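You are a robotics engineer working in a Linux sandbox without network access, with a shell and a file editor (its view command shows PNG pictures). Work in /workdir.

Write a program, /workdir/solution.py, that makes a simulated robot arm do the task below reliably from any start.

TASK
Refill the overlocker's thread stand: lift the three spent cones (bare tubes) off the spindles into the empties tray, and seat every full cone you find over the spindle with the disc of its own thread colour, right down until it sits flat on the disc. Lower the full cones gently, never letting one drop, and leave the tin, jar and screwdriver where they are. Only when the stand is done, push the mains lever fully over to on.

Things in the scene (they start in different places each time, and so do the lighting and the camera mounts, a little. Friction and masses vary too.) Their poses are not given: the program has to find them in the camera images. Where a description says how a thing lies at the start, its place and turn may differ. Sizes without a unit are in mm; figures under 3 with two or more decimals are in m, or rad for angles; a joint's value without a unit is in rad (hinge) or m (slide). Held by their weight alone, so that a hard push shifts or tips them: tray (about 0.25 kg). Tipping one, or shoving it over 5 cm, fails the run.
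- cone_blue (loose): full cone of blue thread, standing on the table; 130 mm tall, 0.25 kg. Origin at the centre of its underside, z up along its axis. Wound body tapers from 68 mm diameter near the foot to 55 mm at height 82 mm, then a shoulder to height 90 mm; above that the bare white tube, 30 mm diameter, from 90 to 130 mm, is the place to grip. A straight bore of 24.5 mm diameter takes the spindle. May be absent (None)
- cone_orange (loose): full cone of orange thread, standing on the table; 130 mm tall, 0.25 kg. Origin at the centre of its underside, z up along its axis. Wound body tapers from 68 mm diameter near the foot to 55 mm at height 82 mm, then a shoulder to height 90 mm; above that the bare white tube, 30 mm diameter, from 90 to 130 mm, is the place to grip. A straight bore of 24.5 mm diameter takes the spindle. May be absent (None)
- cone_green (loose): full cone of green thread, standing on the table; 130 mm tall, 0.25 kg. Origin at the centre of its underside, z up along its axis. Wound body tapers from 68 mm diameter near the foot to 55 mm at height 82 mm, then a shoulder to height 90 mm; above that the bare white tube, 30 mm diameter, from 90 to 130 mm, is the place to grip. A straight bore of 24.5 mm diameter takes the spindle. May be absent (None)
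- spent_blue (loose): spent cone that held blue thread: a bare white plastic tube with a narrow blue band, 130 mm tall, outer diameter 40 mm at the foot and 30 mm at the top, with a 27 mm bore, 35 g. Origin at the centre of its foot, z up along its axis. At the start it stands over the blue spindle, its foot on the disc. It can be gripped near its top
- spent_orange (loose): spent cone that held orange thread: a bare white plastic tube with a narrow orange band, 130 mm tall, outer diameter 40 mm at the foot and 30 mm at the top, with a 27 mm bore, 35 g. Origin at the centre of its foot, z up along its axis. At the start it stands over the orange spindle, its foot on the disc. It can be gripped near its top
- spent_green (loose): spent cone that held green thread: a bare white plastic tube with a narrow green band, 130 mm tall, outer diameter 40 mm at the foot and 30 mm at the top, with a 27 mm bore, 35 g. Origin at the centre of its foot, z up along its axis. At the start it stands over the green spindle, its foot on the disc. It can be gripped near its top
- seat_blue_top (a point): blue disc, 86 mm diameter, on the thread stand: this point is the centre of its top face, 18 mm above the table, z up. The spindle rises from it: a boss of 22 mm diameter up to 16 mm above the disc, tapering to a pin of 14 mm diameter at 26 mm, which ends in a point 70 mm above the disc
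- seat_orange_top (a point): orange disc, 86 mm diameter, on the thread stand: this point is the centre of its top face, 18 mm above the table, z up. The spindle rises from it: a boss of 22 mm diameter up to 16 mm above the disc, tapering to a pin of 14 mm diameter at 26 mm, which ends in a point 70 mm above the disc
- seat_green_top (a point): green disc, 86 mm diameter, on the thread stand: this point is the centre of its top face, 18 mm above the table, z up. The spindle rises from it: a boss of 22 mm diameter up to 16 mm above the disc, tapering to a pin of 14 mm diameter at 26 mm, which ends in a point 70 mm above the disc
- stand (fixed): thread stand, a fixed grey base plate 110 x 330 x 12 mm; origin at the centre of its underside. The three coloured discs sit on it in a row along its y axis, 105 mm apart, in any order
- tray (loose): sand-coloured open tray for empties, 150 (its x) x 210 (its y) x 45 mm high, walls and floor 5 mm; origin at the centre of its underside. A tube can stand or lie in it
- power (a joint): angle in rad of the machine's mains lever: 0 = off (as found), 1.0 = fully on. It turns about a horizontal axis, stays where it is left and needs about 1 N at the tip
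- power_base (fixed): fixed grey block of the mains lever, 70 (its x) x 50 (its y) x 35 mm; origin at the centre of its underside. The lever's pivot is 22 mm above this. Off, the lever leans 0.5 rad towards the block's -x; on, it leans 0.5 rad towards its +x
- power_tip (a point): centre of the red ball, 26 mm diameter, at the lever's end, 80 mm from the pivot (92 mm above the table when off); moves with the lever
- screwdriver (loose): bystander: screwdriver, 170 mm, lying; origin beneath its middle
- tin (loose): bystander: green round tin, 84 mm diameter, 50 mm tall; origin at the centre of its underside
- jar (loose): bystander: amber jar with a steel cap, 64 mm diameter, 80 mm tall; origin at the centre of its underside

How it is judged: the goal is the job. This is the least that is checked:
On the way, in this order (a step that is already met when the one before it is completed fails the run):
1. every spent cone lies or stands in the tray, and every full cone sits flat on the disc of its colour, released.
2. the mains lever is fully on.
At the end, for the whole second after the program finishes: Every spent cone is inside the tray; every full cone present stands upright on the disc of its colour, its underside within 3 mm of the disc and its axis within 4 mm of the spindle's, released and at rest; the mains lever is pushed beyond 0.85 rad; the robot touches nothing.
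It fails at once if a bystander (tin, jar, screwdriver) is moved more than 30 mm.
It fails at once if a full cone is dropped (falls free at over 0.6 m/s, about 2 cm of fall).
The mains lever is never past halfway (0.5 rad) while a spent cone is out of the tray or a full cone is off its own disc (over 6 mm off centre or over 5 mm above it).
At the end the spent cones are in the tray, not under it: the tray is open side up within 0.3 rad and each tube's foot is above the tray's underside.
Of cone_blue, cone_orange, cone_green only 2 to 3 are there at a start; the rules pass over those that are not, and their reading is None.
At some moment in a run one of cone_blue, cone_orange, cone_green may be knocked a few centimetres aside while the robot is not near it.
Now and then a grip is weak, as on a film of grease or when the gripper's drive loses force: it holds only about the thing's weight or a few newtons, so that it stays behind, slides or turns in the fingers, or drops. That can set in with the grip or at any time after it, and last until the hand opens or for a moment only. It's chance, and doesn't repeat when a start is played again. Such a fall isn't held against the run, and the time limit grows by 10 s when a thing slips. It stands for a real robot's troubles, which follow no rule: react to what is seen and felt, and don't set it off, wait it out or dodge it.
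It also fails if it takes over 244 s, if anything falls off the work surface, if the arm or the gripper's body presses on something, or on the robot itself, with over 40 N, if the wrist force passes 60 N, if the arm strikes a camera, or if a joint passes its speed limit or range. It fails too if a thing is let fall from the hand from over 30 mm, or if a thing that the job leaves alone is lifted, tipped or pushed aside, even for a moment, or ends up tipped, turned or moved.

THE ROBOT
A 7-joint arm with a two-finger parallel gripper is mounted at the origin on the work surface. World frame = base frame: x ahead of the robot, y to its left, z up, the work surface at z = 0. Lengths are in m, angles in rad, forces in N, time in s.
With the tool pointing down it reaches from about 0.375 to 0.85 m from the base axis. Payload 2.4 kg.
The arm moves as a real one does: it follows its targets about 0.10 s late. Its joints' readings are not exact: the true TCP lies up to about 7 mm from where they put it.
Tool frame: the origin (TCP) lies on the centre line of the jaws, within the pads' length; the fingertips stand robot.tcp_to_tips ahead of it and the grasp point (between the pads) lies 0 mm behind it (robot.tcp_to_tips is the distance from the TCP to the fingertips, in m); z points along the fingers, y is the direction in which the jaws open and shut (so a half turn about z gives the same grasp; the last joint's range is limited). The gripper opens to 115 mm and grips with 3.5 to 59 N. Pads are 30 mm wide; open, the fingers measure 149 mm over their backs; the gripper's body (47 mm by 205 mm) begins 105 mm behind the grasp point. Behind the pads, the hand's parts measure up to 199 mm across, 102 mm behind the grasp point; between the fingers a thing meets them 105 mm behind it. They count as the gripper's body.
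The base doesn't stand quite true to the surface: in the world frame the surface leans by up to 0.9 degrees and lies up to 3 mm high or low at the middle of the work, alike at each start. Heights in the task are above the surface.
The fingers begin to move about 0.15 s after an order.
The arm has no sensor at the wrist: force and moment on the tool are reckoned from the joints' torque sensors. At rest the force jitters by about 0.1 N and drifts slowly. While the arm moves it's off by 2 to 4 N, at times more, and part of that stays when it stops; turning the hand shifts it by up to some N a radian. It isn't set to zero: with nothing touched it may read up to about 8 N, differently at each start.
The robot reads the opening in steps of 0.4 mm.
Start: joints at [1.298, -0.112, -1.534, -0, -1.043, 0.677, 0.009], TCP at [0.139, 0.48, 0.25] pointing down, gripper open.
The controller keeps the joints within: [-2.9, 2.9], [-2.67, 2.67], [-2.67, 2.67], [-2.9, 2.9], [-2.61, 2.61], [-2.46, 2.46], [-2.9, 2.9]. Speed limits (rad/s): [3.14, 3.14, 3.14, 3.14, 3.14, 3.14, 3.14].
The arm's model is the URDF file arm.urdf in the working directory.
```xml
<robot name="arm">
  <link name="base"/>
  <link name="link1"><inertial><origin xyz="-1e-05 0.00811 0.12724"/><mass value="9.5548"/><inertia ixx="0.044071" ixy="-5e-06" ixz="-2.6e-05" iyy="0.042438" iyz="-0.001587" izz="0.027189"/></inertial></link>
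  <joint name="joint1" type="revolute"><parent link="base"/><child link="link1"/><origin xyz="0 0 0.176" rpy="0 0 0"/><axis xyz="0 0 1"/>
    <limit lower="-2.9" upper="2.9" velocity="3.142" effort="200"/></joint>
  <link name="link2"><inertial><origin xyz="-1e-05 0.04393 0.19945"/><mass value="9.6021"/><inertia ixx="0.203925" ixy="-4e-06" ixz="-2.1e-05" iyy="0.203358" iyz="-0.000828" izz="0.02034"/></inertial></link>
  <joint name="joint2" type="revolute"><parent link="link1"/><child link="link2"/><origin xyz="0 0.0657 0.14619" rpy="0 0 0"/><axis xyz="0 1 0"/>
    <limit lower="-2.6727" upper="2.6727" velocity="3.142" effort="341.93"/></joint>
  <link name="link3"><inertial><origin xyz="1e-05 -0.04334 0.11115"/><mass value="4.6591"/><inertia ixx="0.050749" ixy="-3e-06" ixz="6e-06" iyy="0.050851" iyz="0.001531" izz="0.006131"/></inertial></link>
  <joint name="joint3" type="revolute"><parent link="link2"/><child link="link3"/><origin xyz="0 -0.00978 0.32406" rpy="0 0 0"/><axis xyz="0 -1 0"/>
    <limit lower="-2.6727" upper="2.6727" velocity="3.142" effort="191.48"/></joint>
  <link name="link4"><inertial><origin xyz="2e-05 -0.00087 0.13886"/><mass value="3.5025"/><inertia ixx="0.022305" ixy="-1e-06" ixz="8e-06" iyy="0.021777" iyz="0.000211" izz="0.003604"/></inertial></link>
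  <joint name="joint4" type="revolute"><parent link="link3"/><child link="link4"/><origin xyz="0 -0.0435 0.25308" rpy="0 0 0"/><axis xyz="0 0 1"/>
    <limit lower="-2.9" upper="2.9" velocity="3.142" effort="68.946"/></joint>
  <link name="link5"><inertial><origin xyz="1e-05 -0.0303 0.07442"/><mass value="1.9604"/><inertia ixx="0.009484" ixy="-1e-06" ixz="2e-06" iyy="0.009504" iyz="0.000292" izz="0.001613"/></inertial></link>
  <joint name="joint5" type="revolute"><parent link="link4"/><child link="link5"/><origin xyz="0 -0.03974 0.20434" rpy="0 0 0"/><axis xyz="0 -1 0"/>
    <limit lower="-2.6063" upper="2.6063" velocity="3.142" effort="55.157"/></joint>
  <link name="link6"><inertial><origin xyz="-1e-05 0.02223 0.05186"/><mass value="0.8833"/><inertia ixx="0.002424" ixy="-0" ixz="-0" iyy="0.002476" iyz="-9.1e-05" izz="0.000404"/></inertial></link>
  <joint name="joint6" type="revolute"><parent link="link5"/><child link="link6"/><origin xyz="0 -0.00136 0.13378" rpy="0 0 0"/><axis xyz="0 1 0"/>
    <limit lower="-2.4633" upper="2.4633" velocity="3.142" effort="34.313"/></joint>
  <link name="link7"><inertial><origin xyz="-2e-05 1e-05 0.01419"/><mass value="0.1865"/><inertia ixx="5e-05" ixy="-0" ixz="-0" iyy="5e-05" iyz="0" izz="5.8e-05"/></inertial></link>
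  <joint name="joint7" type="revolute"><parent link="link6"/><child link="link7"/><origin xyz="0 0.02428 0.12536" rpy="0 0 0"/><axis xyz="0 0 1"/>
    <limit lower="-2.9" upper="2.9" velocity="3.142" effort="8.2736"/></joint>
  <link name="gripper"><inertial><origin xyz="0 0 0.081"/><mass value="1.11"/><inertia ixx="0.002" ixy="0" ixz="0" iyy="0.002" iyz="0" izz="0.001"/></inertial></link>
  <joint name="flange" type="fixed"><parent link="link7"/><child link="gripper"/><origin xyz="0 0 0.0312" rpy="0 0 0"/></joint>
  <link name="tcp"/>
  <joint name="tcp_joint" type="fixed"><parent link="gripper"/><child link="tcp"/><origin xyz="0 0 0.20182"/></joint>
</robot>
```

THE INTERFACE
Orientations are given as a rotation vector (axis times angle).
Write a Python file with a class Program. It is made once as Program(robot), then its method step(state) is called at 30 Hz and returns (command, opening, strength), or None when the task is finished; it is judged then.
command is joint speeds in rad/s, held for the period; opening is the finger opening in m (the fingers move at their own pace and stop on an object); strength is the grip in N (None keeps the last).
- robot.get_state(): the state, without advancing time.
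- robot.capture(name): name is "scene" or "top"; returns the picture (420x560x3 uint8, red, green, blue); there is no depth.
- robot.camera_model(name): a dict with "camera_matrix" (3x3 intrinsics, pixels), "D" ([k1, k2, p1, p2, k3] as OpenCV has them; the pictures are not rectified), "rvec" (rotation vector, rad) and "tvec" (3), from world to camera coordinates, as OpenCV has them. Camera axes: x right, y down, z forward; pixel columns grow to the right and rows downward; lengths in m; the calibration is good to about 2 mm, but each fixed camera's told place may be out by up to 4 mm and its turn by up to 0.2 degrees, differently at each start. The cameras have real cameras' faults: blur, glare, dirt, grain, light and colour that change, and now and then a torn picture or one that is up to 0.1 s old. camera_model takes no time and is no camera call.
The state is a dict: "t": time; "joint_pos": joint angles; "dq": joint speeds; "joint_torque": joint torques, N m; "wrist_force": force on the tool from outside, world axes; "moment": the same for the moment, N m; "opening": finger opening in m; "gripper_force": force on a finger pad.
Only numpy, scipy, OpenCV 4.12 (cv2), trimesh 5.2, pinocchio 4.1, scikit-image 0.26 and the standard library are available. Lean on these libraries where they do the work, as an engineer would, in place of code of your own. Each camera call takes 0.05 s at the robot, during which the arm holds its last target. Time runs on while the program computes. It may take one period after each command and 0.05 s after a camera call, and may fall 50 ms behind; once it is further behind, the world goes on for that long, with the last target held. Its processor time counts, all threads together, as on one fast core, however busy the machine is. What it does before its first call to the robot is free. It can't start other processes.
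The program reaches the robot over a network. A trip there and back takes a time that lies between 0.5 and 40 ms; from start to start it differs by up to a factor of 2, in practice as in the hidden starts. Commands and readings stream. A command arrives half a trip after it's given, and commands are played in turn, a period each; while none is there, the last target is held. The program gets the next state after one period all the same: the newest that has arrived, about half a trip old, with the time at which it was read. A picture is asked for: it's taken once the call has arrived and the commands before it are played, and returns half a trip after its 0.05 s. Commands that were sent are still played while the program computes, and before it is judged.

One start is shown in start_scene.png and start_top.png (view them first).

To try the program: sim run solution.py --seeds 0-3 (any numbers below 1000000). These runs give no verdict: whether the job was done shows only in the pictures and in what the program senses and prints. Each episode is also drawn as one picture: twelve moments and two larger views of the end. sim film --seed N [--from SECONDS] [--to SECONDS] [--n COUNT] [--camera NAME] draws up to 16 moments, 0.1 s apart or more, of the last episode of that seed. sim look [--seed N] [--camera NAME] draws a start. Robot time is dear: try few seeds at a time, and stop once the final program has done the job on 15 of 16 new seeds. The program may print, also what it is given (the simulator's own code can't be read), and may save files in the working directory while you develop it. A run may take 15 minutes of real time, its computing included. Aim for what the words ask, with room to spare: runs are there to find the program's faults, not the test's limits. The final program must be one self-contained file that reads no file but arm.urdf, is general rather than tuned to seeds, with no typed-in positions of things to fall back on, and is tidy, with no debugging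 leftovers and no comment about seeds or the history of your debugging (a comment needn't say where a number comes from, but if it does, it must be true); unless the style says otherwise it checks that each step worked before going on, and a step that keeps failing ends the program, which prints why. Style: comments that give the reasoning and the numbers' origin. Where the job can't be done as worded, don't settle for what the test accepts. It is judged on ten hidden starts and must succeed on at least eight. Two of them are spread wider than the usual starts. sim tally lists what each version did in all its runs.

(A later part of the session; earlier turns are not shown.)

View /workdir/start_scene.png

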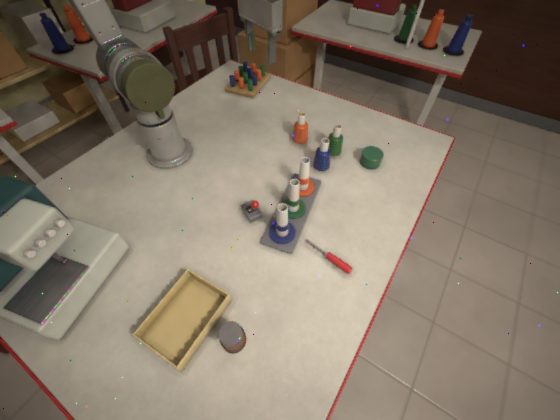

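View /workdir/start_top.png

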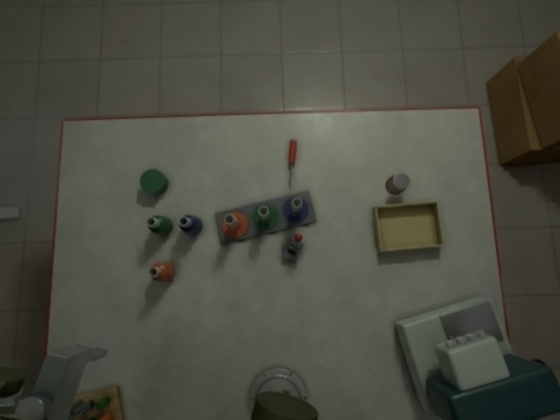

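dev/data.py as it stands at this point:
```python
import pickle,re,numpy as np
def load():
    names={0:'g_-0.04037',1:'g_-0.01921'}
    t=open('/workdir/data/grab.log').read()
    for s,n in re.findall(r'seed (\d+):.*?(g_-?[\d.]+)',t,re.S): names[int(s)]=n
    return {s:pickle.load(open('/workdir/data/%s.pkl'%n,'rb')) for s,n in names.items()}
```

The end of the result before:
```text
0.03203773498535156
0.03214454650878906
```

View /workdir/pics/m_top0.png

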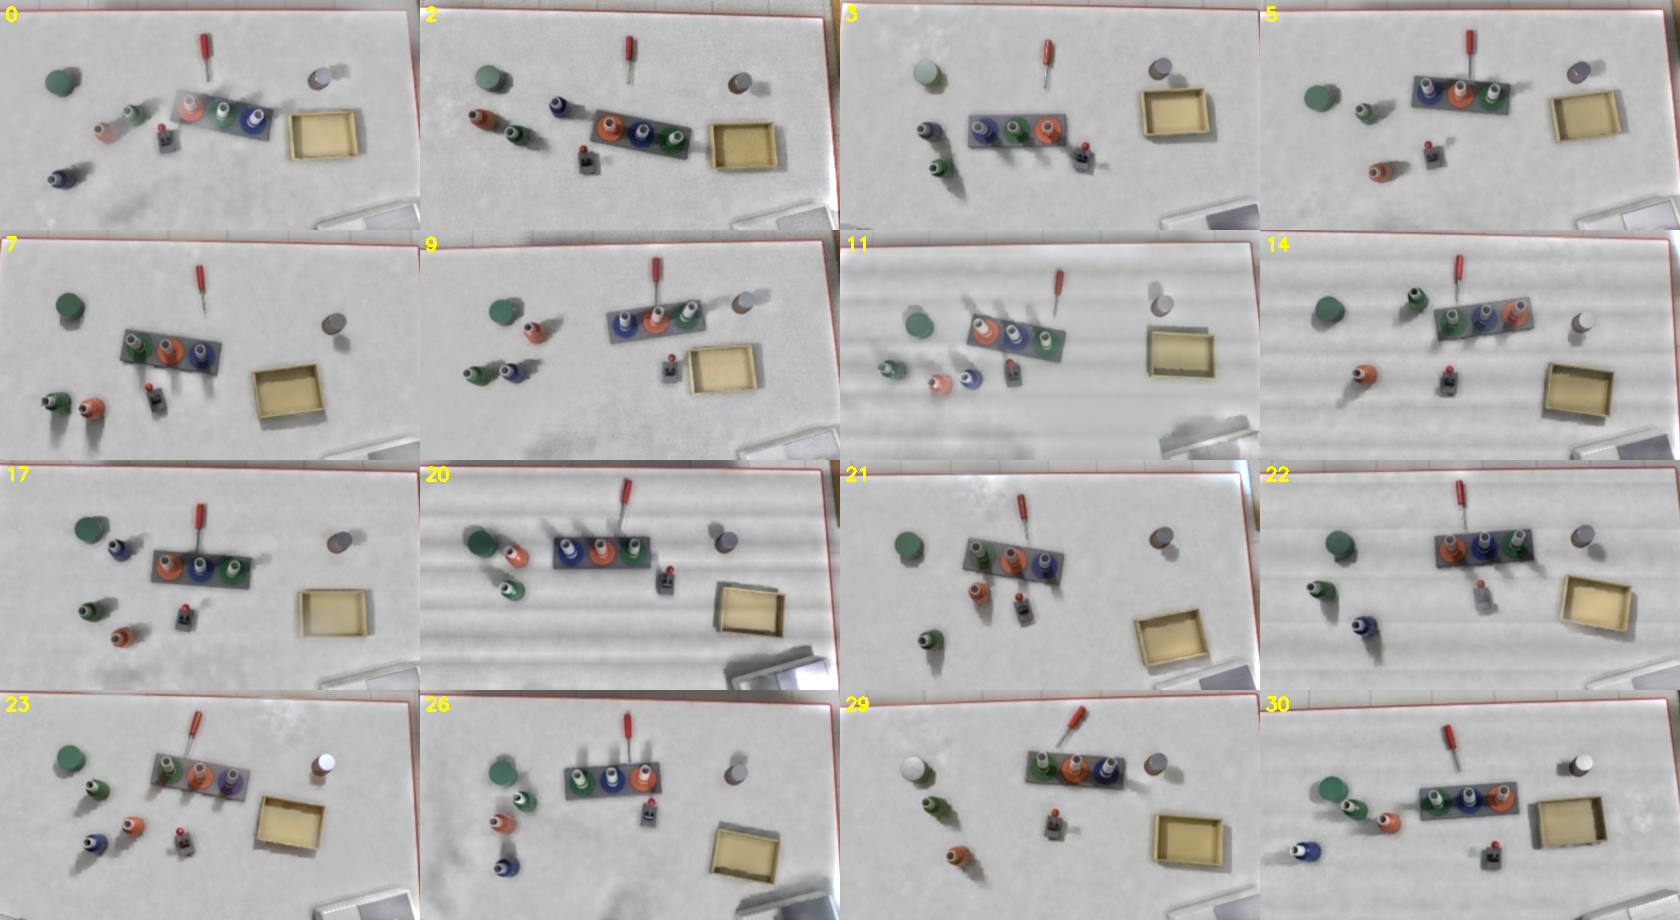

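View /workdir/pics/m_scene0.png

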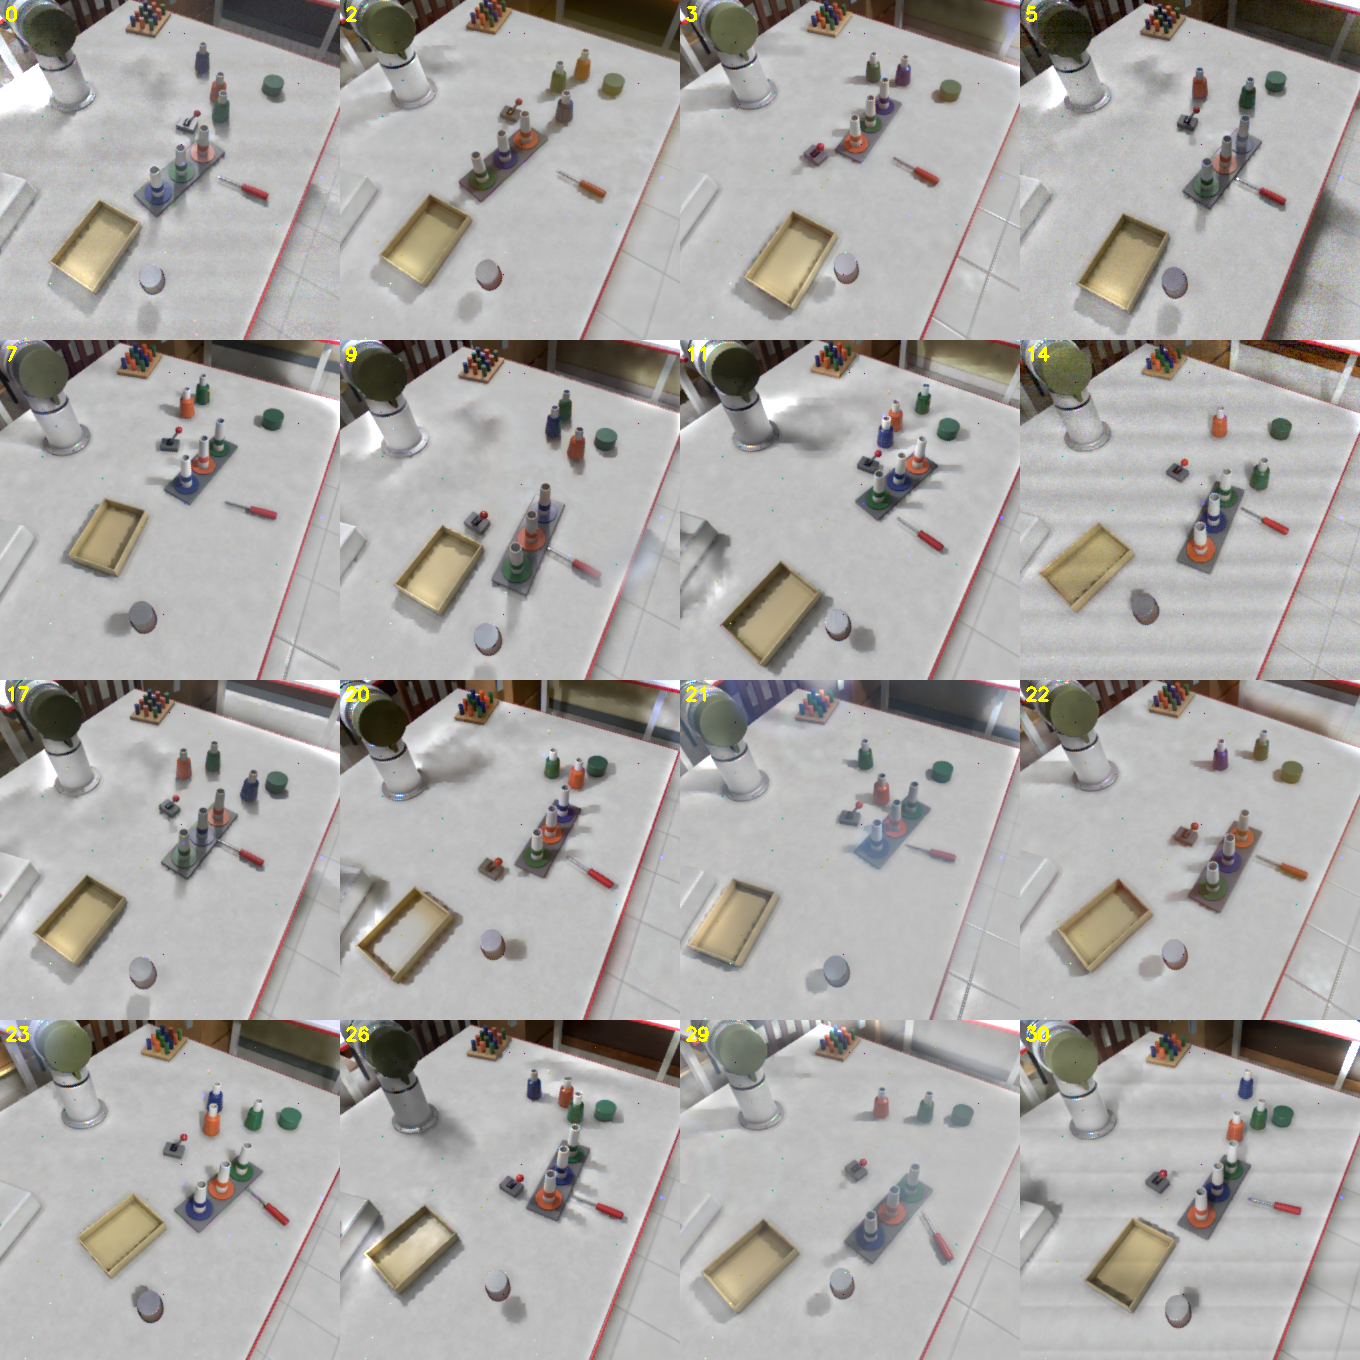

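```bash
cd /workdir; cat > dev/vis.py <<'E'
import itertools
from dataclasses import dataclass, field, replace

import cv2
import numpy as np
from scipy.optimize import minimize

COLOURS = ("blue", "orange", "green")
PAINT = {
    "blue": (0.24, 0.27, 0.50), "orange": (0.92, 0.48, 0.34), "green": (0.25, 0.42, 0.29),
    "white": (0.85, 0.85, 0.83), "bore": (0.42, 0.42, 0.40), "grey": (0.42, 0.43, 0.46),
    "wall": (0.70, 0.60, 0.38), "rim": (0.95, 0.86, 0.62), "floor": (0.92, 0.83, 0.58),
    "red": (0.75, 0.27, 0.26), "tin": (0.30, 0.52, 0.40), "amber": (0.55, 0.42, 0.33),
    "steel": (0.80, 0.80, 0.85),
}

def turn(yaw):
    c, s = np.cos(yaw), np.sin(yaw)
    return np.array([[c, -s, 0], [s, c, 0], [0, 0, 1.0]])

def lathe(*profile, at=(0, 0, 0)):
    a = np.linspace(0, 2 * np.pi, 20, endpoint=False)
    return np.vstack([np.c_[r * np.cos(a), r * np.sin(a), np.full(20, z)] for r, z in profile]) + at

def box(x, y, z):
    return np.array(list(itertools.product(x, y, z)), float)

def ball(r, at):
    return lathe(*[(r * np.cos(a), r * np.sin(a)) for a in np.linspace(-1.3, 1.3, 7)], at=at)

def cone_shape(colour):
    return [(colour, lathe((.034, 0), (.034, .006), (.0275, .082), (.018, .090))),
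            ("white", lathe((.015, .090), (.015, .130))), ("bore", lathe((.012, .130)))]

def tube_shape(colour):
    return [("white", lathe((.020, 0), (.019, .025))), (colour, lathe((.019, .025), (.0185, .045))),
            ("white", lathe((.018, .045), (.015, .130))), ("bore", lathe((.013, .130)))]

def stand_shape(order):
    parts = [("grey", box((-.055, .055), (-.165, .165), (0, .012)))]
    return parts + [(c, lathe((.043, .012), (.043, .018), at=(0, y, 0))) for c, y in zip(order, (-.105, 0, .105))]

def loaded_stand_shape(order):
    parts = stand_shape(order)
    for c, y in zip(order, (-.105, 0, .105)):
        parts += [(p, v + (0, y, .018)) for p, v in tube_shape(c)]
    return parts

def tray_shape():
    sides = [((-.075, -.070), (-.105, .105)), ((.070, .075), (-.105, .105)),
             ((-.075, .075), (-.105, -.100)), ((-.075, .075), (.100, .105))]
    return ([("floor", box((-.07, .07), (-.1, .1), (.005,)))] + [("wall", box(x, y, (0, .045))) for x, y in sides]
            + [("rim", box(x, y, (.045,))) for x, y in sides])

def lever_tip(angle):
    return np.array([.080 * np.sin(angle - .5), 0, .022 + .080 * np.cos(angle - .5)])

def lever_shape(angle):
    tip = lever_tip(angle)
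    stem = np.vstack([ball(.004, tip), ball(.004, (tip[0] * .2, 0, .036))])
    return [("grey", box((-.035, .035), (-.025, .025), (0, .035))), ("grey", stem), ("red", ball(.013, tip))]

def tin_shape():
    return [("green", lathe((.042, 0), (.042, .050))), ("tin", lathe((.042, .050)))]

def jar_shape():
    return [("amber", lathe((.032, 0), (.032, .070))), ("steel", lathe((.032, .070), (.032, .080)))]

def features(rel):
    rel = np.minimum(np.asarray(rel, np.float32), 1.4)
    lum = rel.mean(-1)
    r, g, b = np.moveaxis(rel, -1, 0) / (lum + 0.35)
    return np.stack([0.4 * (lum - 1), (r - g) / 2 ** .5, (r + g - 2 * b) / 6 ** .5], -1).astype(np.float32)

def relative(img):
    img = img.astype(np.float32) + 2
    small = cv2.resize(img, None, fx=.25, fy=.25, interpolation=cv2.INTER_AREA)
    lum = small.mean(2, keepdims=True)
    tint = cv2.medianBlur(np.clip(128 * small / lum, 0, 255).astype(np.uint8), 61) / np.float32(128)
    rough = tint * cv2.medianBlur(np.clip(lum, 1, 255).astype(np.uint8), 31)[..., None]
    table = rough
    for _ in range(2):
        q = small / table
        lum = q.mean(2)
        bare = (np.ptp(q, axis=2) < 0.09 * lum) & (lum > 0.72) & (lum < 1.5)
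        w = cv2.erode(bare.astype(np.float32), np.ones((3, 3), np.uint8))
        num, den = 0.0005 * rough, 0.0005
        for sigma, share in ((3, 1), (8, .05)):
            num = num + share * cv2.GaussianBlur(small * w[..., None], (0, 0), sigma)
            den = den + share * cv2.GaussianBlur(w, (0, 0), sigma)[..., None]
        table = num / den
    return img / cv2.resize(table, img.shape[1::-1])

@dataclass
class Thing:
    shape: list
    pose: np.ndarray            # x, y, yaw
    z: float = 0.0
    turns: bool = False
    score: float = 0.0

    def parts(self):
        rot, at = turn(self.pose[2]).T, (self.pose[0], self.pose[1], self.z)
        return [(paint, points @ rot + at) for paint, points in self.shape]

    def at(self, pose):
        return replace(self, pose=np.array(pose, float))

class View:
    FINE = 4

    def __init__(self, model, picture):
        self.K, self.D = np.array(model["camera_matrix"]), np.array(model["D"])
        self.R, self.t = cv2.Rodrigues(np.array(model["rvec"]))[0], np.array(model["tvec"])
        self.centre = -self.R.T @ self.t
        self.rel = relative(cv2.undistort(picture, self.K, self.D))
        self.features = features(self.rel)

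    def project(self, points):
        p = (np.asarray(points) @ self.R.T + self.t) @ self.K.T
        return p[..., :2] / p[..., 2:]

    def ground(self, pixel, z):
        ray = self.R.T @ np.linalg.solve(self.K, [*pixel, 1.0])
        return (self.centre + ray * (z - self.centre[2]) / ray[2])[:2]

    def window(self, thing, margin):
        px = self.project(np.vstack([p for _, p in thing.parts()]))
        size = self.features.shape[1::-1]
        lo = np.clip(np.floor(px.min(0)) - margin, 0, np.subtract(size, 2)).astype(int)
        return lo, np.clip(np.ceil(px.max(0)) + margin + 1, lo + 2, size).astype(int)

    def crop(self, lo, hi):
        return self.features[lo[1]:hi[1], lo[0]:hi[0]]

    def render(self, thing, lo, hi):
        """The share of each pixel that each paint covers, and the paints' names."""
        names = list(dict.fromkeys(paint for paint, _ in thing.shape))
        w, h = hi - lo
        label = np.zeros((h * self.FINE, w * self.FINE), np.uint8)
        for paint, points in thing.parts():
            px = ((self.project(points) - lo + .5) * self.FINE - .5) * 16
            cv2.fillConvexPoly(label, cv2.convexHull(px.astype(np.int32)), names.index(paint) + 1, shift=4)
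        cover = np.dstack([cv2.resize(cv2.compare(label, k + 1, cv2.CMP_EQ), (w, h), interpolation=cv2.INTER_AREA)
                           for k in range(len(names))]).astype(np.float32) / 255
        return cv2.GaussianBlur(cover, (5, 5), 0.8).reshape(h, w, -1), names

    def expected(self, thing, lo, hi):
        cover, names = self.render(thing, lo, hi)
        return cover @ features([PAINT[n] for n in names]), cover.sum(2) > .3

    def mask(self, thing, others, lo, hi, rim=3):
        own = self.render(thing, lo, hi)[0].sum(2) > .3
        mask = cv2.dilate(own.astype(np.uint8), cv2.getStructuringElement(cv2.MORPH_ELLIPSE, (2 * rim + 1,) * 2)) > 0
        far = np.linalg.norm(thing.pose[:2] - self.centre[:2])
        for other in others:
            a, b = self.window(other, 1)
            if (a < hi).all() and (b > lo).all():
                taken = self.render(other, lo, hi)[0].sum(2) > .15
                in_front = np.linalg.norm(other.pose[:2] - self.centre[:2]) < far
                mask &= ~(taken if in_front else taken & ~own)
        return mask

    def likeness(self, thing, others=()):
        lo, hi = self.window(thing, 4)
        mask = self.mask(thing, others, lo, hi)
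        seen, want = self.crop(lo, hi)[mask], self.expected(thing, lo, hi)[0][mask]
        return float((seen * want).sum() / (np.linalg.norm(seen) * np.linalg.norm(want) + 1e-6))

    def slide(self, thing, reach):
        """The best match within `reach` pixels of where the thing is put."""
        lo, hi = self.window(thing, 4)
        want = self.expected(thing, lo, hi)[0]
        a, b = self.window(thing, 4 + reach)
        match = cv2.matchTemplate(self.crop(a, b), want, cv2.TM_CCORR_NORMED)
        _, best, _, where = cv2.minMaxLoc(match)
        height = thing.z + np.mean(thing.shape[0][1][:, 2])
        pixel = self.project([*thing.pose[:2], height]) + a + where - lo
        return replace(thing, pose=np.r_[self.ground(pixel, height), thing.pose[2]], score=best)

    def refine(self, thing, others=()):
        n = 3 if thing.turns else 2
        size = np.ptp(np.vstack([p for _, p in thing.shape])[:, :2], axis=0).max()
        unit = np.array([.001, .001, .002 / size])
        for step in (4, 1.5):
            lo, hi = self.window(thing, 5)
            mask = self.mask(thing, others, lo, hi, rim=4)
            if mask.sum() < 30:
                break
            seen = self.crop(lo, hi)[mask]

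            def moved(d):
                return thing.at(thing.pose + unit * np.r_[d, 0][:3])

            def misfit(d):
                cover = self.render(moved(d), lo, hi)[0][mask]
                cover = np.c_[cover, 1 - cover.sum(1)]
                gram = cover.T @ cover + np.eye(cover.shape[1])
                return np.square(seen - cover @ np.linalg.solve(gram, cover.T @ seen)).sum()

            start = np.vstack([np.zeros(n), step * np.eye(n)])
            thing = moved(minimize(misfit, start[0], method="Nelder-Mead",
                                   options=dict(initial_simplex=start, xatol=.12 * step, fatol=np.inf, maxfev=60)).x)
        return replace(thing, score=self.likeness(thing, others))

    def paints(self, thing, others=()):
        lo, hi = self.window(thing, 4)
        mask = self.mask(thing, others, lo, hi)
        cover, names = self.render(thing, lo, hi)
        cover = np.c_[cover[mask], 1 - cover[mask].sum(1)]
        return dict(zip(names, np.linalg.lstsq(cover, self.rel[lo[1]:hi[1], lo[0]:hi[0]][mask], rcond=None)[0]))

ANCHORS = [(x, y) for x in (.36, .58, .80) for y in (-.55, -.33, -.11, .11, .33, .55)]

def search(view, shape, yaws=(0,), keep=3, z=0.0):
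    found = [view.slide(Thing(shape, np.array([*xy, yaw]), z, len(yaws) > 1), 40) for xy in ANCHORS for yaw in yaws]
    best = []
    for thing in sorted(found, key=lambda f: -f.score):
        if all(np.linalg.norm(thing.pose[:2] - b.pose[:2]) > .03 for b in best):
            best.append(thing)
    return best[:keep]
E
cat > dev/t1.py <<'E'
import time,sys,pickle
from vis import *
from data import load
from multiprocessing import Pool
cv2.setNumThreads(1)
D=load()
def both(top,scene,t,others):
    t=max((top.slide(t.at(t.pose+(0,0,d)),6) for d in ((-.15,0,.15) if t.turns else (0,))),key=lambda f:f.score)
    a=top.refine(t,others); b=scene.refine(a,others); return a,b
def run(s):
    d=D[s]; t0=time.process_time()
    top,scene=[View(d[n+'_m'],np.median(np.array(d[n]),0).astype(np.uint8)) for n in ('top','scene')]
    R={};txt=''
    c=search(top,loaded_stand_shape(('grey',)*3),np.arange(-6,6)*np.pi/12,1)[0]
    c=top.refine(c)
    c=max((replace(c,shape=loaded_stand_shape(o)) for o in itertools.permutations(COLOURS)),key=lambda t:top.likeness(t)+scene.likeness(t))
    R['stand']=both(top,scene,c,[]);T=[time.process_time()-t0]
    for name,shape,yaws in [('tray',tray_shape(),np.arange(-4,4)*np.pi/8),('lever',lever_shape(0),np.arange(10)*np.pi/5),('tin',tin_shape(),(0,))]+[(c,cone_shape(c),(0,)) for c in COLOURS]+[('jar',jar_shape(),(0,))]:
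        oth=[v[0] for v in R.values()]
        cs=[c for c in search(top,shape,yaws,8) if all(np.linalg.norm(c.pose[:2]-o.pose[:2])>.05 for o in oth) and (np.abs((np.r_[c.pose[:2]-R['stand'][0].pose[:2],0]@turn(R['stand'][0].pose[2]))[:2])>(.06,.17)).any()][:1 if name=='tray' else 3]
        rs=sorted([both(top,scene,c,oth) for c in cs],key=lambda r:-r[0].score-r[1].score)
        txt+=' %s '%name+'|'.join('%.2f,%.2f'%(a.score,b.score) for a,b in rs[:2])
        if rs and rs[0][0].score+rs[0][1].score>1.5: R[name]=rs[0]
        T.append(time.process_time()-t0)
    ims=[]
    for i,(v,bx) in enumerate(((top,(90,110,450,320)),(scene,(130,90,410,300)))):
        im=cv2.resize(np.clip(v.rel*190,0,255).astype(np.uint8)[...,::-1],None,fx=3,fy=3,interpolation=cv2.INTER_CUBIC)
        for k,r in R.items():
            for p,pts in r[i].parts(): cv2.polylines(im,[cv2.convexHull(((v.project(pts)*3+1)*16).astype(np.int32))],True,(0,255,255),1,cv2.LINE_AA,4)
        ims.append(im[bx[1]*3:bx[3]*3,bx[0]*3:bx[2]*3])
    cv2.imwrite('/workdir/pics/f%d.png'%s,np.hstack(ims))
    return s,R,'%d st %.2f,%.2f'%(s,R['stand'][0].score,R['stand'][1].score)+txt+' t%.1f'%T[-1],{k:(top.paints(r[0]),scene.paints(r[1])) for k,r in R.items()},T
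if __name__=='__main__':
    out=Pool(4).map(run,sorted(D))
    for o in out: print(o[2])
    print(np.round(out[0][4],2))
    pickle.dump(out,open('/workdir/data/fit.pkl','wb'))
    for k in out[0][1]:
        dd=np.array([o[1][k][1].pose-o[1][k][0].pose-0*(o[1]['stand'][1].pose-o[1]['stand'][0].pose) for o in out if k in o[1]])*1000
        d2=np.array([o[1][k][1].pose-o[1][k][0].pose-(o[1]['stand'][1].pose-o[1]['stand'][0].pose) for o in out if k in o[1]])*1000
        print(k,len(dd),np.median(dd,0).round(1),dd.std(0).round(1),d2.std(0).round(1),{p:[np.median([o[3][k][i][p] for o in out if k in o[1]],0).astype(float).round(2).tolist() for i in (0,1)] for p in out[0][3][k][0]})
E
cd dev; OMP_NUM_THREADS=1 python3 t1.py
```

```text
0 st 0.91,0.85 tray 0.93,0.90 lever 0.93,0.77|0.73,0.77 tin 0.90,0.86|0.74,0.77 blue 0.73,0.80|0.59,0.60 orange 0.73,0.59|0.53,0.60 green 0.80,0.79|0.73,0.70 jar 0.52,0.64|0.86,0.28 t6.2
1 st 0.97,0.94 tray 0.94,0.92 lever 0.93,0.89|0.67,0.48 tin 0.94,0.92|0.76,0.81 blue 0.84,0.53|0.58,0.44 orange 0.88,0.71|0.63,0.64 green 0.86,0.86|0.69,0.72 jar 0.86,0.79|0.63,0.62 t6.0
2 st 0.96,0.87 tray 0.93,0.95 lever 0.90,0.78|0.71,0.46 tin 0.83,0.64|0.78,0.57 blue 0.79,0.42|0.50,0.35 orange 0.81,0.89|0.54,0.67 green 0.81,0.68|0.80,0.65 jar 0.64,0.81|0.68,0.75 t5.9
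3 st 0.74,0.62 tray 0.89,0.92 lever 0.88,0.88|0.72,0.43 tin 0.79,0.65|0.78,0.64 blue 0.80,0.71|0.59,0.37 orange 0.83,0.82|0.83,0.82 green 0.88,0.75|0.80,0.64 jar 0.86,0.82|0.72,0.81 t5.8
4 st 0.96,0.94 tray 0.92,0.90 lever 0.94,0.93|0.66,0.58 tin 0.96,0.95|0.80,0.78 blue 0.91,0.88|0.91,0.88 orange 0.92,0.90|0.75,0.58 green 0.92,0.86|0.68,0.69 jar 0.87,0.84|0.65,0.66 t5.9
5 st 0.96,0.82 tray 0.93,0.92 lever 0.90,0.89|0.73,0.60 tin 0.91,0.90|0.91,0.90 blue 0.65,0.63|0.59,0.53 orange 0.74,0.86|0.51,0.58 green 0.86,0.88|0.71,0.60 jar 0.75,0.82|0.66,0.21 t5.8
6 st 0.96,0.95 tray 0.93,0.86 lever 0.94,0.92|0.94,0.92 tin 0.95,0.93|0.77,0.79 blue 0.87,0.84|0.56,0.56 orange 0.61,0.76|0.74,0.53 green 0.89,0.87|0.71,0.68 jar 0.89,0.78|0.63,0.58 t6.1
7 st 0.95,0.94 tray 0.92,0.92 lever 0.93,0.92|0.73,0.63 tin 0.91,0.92|0.75,0.77 blue 0.55,0.61|0.52,0.50 orange 0.88,0.92|0.63,0.75 green 0.89,0.90|0.75,0.69 jar 0.81,0.80|0.62,0.55 t6.2
8 st 0.96,0.93 tray 0.89,0.90 lever 0.89,0.91|0.71,0.59 tin 0.96,0.93|0.68,0.79 blue 0.94,0.93|0.52,0.43 orange 0.89,0.93|0.67,0.50 green 0.89,0.87|0.68,0.57 jar 0.87,0.84|0.62,0.52 t5.7
9 st 0.96,0.88 tray 0.92,0.91 lever 0.91,0.90|0.66,0.46 tin 0.93,0.88|0.77,0.63 blue 0.80,0.75|0.55,0.47 orange 0.86,0.89|0.61,0.71 green 0.84,0.86|0.66,0.66 jar 0.61,0.70|0.90,0.38 t6.3
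10 st 0.96,0.91 tray 0.93,0.93 lever 0.93,0.87|0.73,0.40 tin 0.93,0.91|0.93,0.91 blue 0.83,0.83|0.61,0.56 orange 0.85,0.77|0.54,0.60 green 0.81,0.83|0.67,0.51 jar 0.87,0.81|0.70,0.18 t6.2
11 st 0.97,0.93 tray 0.89,0.88 lever 0.92,0.91|0.67,0.56 tin 0.94,0.93|0.82,0.84 blue 0.89,0.76|0.58,0.57 orange 0.92,0.95|0.63,0.49 green 0.90,0.91|0.77,0.72 jar 0.85,0.77|0.45,0.49 t6.1
12 st 0.96,0.91 tray 0.89,0.94 lever 0.90,0.94|0.73,0.60 tin 0.95,0.96|0.95,0.96 blue 0.90,0.93|0.48,0.46 orange 0.92,0.95|0.58,0.73 green 0.91,0.91|0.63,0.91 jar 0.67,0.54|0.47,0.54 t6.1
13 st 0.96,0.90 tray 0.94,0.95 lever 0.92,0.92|0.58,0.53 tin 0.89,0.87|0.68,0.61 blue 0.81,0.76|0.50,0.41 orange 0.79,0.92|0.63,0.58 green 0.68,0.54|0.60,0.54 jar 0.84,0.82|0.70,0.51 t6.2
14 st 0.93,0.94 tray 0.88,0.97 lever 0.90,0.92|0.70,0.62 tin 0.91,0.89|0.79,0.81 blue 0.57,0.46|0.72,0.27 orange 0.88,0.95|0.53,0.57 green 0.89,0.89|0.58,0.66 jar 0.76,0.83|0.55,0.58 t5.3
15 st 0.94,0.95 tray 0.88,0.97 lever 0.91,0.94|0.70,0.58 tin 0.95,0.96|0.64,0.48 blue 0.87,0.95|0.87,0.95 orange 0.92,0.96|0.50,0.74 green 0.42,0.61|0.72,0.01 jar 0.64,0.53|0.54,0.52 t6.0
16 st 0.95,0.94 tray 0.91,0.93 lever 0.92,0.93|0.92,0.93 tin 0.96,0.95|0.78,0.83 blue 0.92,0.92|0.44,0.58 orange 0.80,0.78|0.72,0.72 green 0.89,0.90|0.60,0.56 jar 0.87,0.78|0.71,0.65 t6.1
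17 st 0.96,0.81 tray 0.91,0.92 lever 0.93,0.90|0.72,0.56 tin 0.92,0.86|0.92,0.86 blue 0.86,0.83|0.58,0.58 orange 0.76,0.87|0.65,0.55 green 0.84,0.86|0.74,0.63 jar 0.78,0.84|0.70,0.51 t5.7
18 st 0.96,0.95 tray 0.90,0.86 lever 0.93,0.90|0.56,0.45 tin 0.95,0.93|0.95,0.93 blue 0.60,0.53|0.52,0.55 orange 0.88,0.88|0.49,0.64 green 0.89,0.80|0.70,0.72 jar 0.83,0.83|0.63,0.65 t6.3
19 st 0.96,0.96 tray 0.91,0.95 lever 0.91,0.92|0.71,0.56 tin 0.96,0.96|0.80,0.89 blue 0.54,0.45|0.54,0.45 orange 0.93,0.95|0.67,0.72 green 0.93,0.92|0.93,0.92 jar 0.71,0.83|0.71,0.82 t6.1
20 st 0.96,0.90 tray 0.86,0.88 lever 0.91,0.84|0.69,0.66 tin 0.90,0.87|0.69,0.65 blue 0.57,0.42|0.64,0.27 orange 0.91,0.95|0.50,0.61 green 0.91,0.86|0.71,0.69 jar 0.79,0.88|0.69,0.19 t5.6
21 st 0.92,0.79 tray 0.93,0.89 lever 0.91,0.89|0.91,0.89 tin 0.90,0.90|0.73,0.84 blue 0.52,0.80|0.50,0.68 orange 0.84,0.76|0.62,0.74 green 0.88,0.89|0.68,0.69 jar 0.85,0.54|0.56,0.55 t5.9
22 st 0.94,0.86 tray 0.90,0.94 lever 0.90,0.79|0.71,0.43 tin 0.87,0.58|0.77,0.51 blue 0.85,0.61|0.74,0.28 orange 0.75,0.71|0.73,0.73 green 0.90,0.62|0.81,0.60 jar 0.84,0.88|0.77,0.38 t6.1
23 st 0.90,0.95 tray 0.91,0.97 lever 0.89,0.93|0.63,0.57 tin 0.94,0.97|0.56,0.70 blue 0.87,0.76|0.68,0.23 orange 0.91,0.95|0.65,0.75 green 0.89,0.92|0.55,0.21 jar 0.68,0.45|0.23,0.42 t6.0
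24 st 0.95,0.88 tray 0.94,0.93 lever 0.91,0.90|0.68,0.64 tin 0.83,0.89|0.78,0.80 blue 0.75,0.87|0.50,0.57 orange 0.75,0.56|0.61,0.62 green 0.84,0.90|0.65,0.49 jar 0.88,0.79|0.68,0.37 t6.0
25 st 0.95,0.94 tray 0.88,0.97 lever 0.89,0.93|0.89,0.93 tin 0.95,0.96|0.95,0.96 blue 0.87,0.63|0.40,0.63 orange 0.90,0.95|0.53,0.74 green 0.91,0.78|0.52,0.64 jar 0.62,0.50|0.59,0.47 t5.5
26 st 0.97,0.93 tray 0.91,0.83 lever 0.95,0.92|0.70,0.62 tin 0.94,0.94|0.63,0.69 blue 0.90,0.87|0.59,0.42 orange 0.89,0.85|0.67,0.72 green 0.91,0.90|0.69,0.72 jar 0.83,0.82|0.65,0.64 t5.8
27 st 0.92,0.94 tray 0.91,0.93 lever 0.92,0.93|0.69,0.48 tin 0.92,0.91|0.61,-0.04 blue 0.68,0.22|0.49,0.10 orange 0.89,0.95|0.49,0.66 green 0.87,0.89|0.69,0.13 jar 0.90,0.87|0.65,0.40 t6.1
28 st 0.94,0.94 tray 0.85,0.95 lever 0.90,0.94|0.74,0.63 tin 0.94,0.95|0.78,0.83 blue 0.87,0.91|0.52,0.50 orange 0.90,0.95|0.70,0.77 green 0.88,0.92|0.66,0.51 jar 0.62,0.63|0.51,0.57 t6.1
29 st 0.93,0.88 tray 0.94,0.93 lever 0.88,0.92|0.70,0.56 tin 0.67,0.87|0.71,0.79 blue 0.50,0.32|0.41,0.31 orange 0.85,0.83|0.75,0.70 green 0.80,0.85|0.70,0.57 jar 0.88,0.81|0.63,0.38 t5.9
30 st 0.96,0.93 tray 0.87,0.93 lever 0.91,0.94|0.70,0.58 tin 0.95,0.95|0.53,0.54 blue 0.94,0.95|0.44,0.50 orange 0.91,0.95|0.77,0.76 green 0.93,0.92|0.58,0.62 jar 0.64,0.77|0.48,0.59 t6.3
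31 st 0.96,0.94 tray 0.90,0.83 lever 0.95,0.90|0.72,0.69 tin 0.95,0.94|0.69,0.62 blue 0.91,0.92|0.59,0.57 orange 0.93,0.93|0.51,0.66 green 0.92,0.92|0.74,0.69 jar 0.83,0.68|0.66,0.64 t6.0
[2.52 3.78 4.84 5.08 5.37 5.68 5.96 6.22]
stand 32 [ 2.5  0.6 -2.8] [ 4.2  3.7 12.3] [0. 0. 0.] {'grey': [[0.49, 0.49, 0.5], [0.55, 0.53, 0.56]], 'blue': [[0.24, 0.25, 0.43], [0.27, 0.29, 0.5]], 'green': [[0.24, 0.38, 0.27], [0.29, 0.42, 0.3]], 'orange': [[0.75, 0.41, 0.31], [0.8, 0.44, 0.32]], 'white': [[0.75, 0.73, 0.73], [0.75, 0.74, 0.75]], 'bore': [[0.52, 0.52, 0.52], [0.64, 0.63, 0.66]]}
tray 32 [ 2.1 -0.3 -1.7] [5.8 6.1 8.8] [ 4.1  6.  13.7] {'floor': [[0.88, 0.82, 0.63], [0.9, 0.83, 0.65]], 'wall': [[0.67, 0.61, 0.46], [0.58, 0.51, 0.38]], 'rim': [[0.58, 0.55, 0.45], [0.88, 0.8, 0.65]]}
lever 32 [  6.   -7.3 139. ] [ 3.9  4.4 98.6] [  2.5   3.  101.5] {'grey': [[0.41, 0.41, 0.42], [0.52, 0.5, 0.52]], 'red': [[0.68, 0.36, 0.36], [0.78, 0.35, 0.35]]}
tin 29 [ 6.3 -6.5  0. ] [5.9 4.9 0. ] [3.5 4.  5.8] {'green': [[0.41, 0.48, 0.43], [0.37, 0.44, 0.41]], 'tin': [[0.39, 0.54, 0.47], [0.39, 0.57, 0.49]]}
blue 19 [ 3.6 -2.5  0. ] [5.2 5.3 0. ] [ 3.1  3.6 14.8] {'blue': [[0.34, 0.36, 0.46], [0.35, 0.36, 0.49]], 'white': [[0.79, 0.8, 0.86], [0.75, 0.75, 0.75]], 'bore': [[0.52, 0.53, 0.52], [0.71, 0.68, 0.71]]}
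green 29 [ 4.6 -2.1  0. ] [5.5 5.  0. ] [ 2.9  3.1 12.6] {'green': [[0.37, 0.46, 0.37], [0.37, 0.45, 0.37]], 'white': [[0.66, 0.72, 0.69], [0.79, 0.78, 0.79]], 'bore': [[0.47, 0.48, 0.47], [0.7, 0.69, 0.72]]}
```

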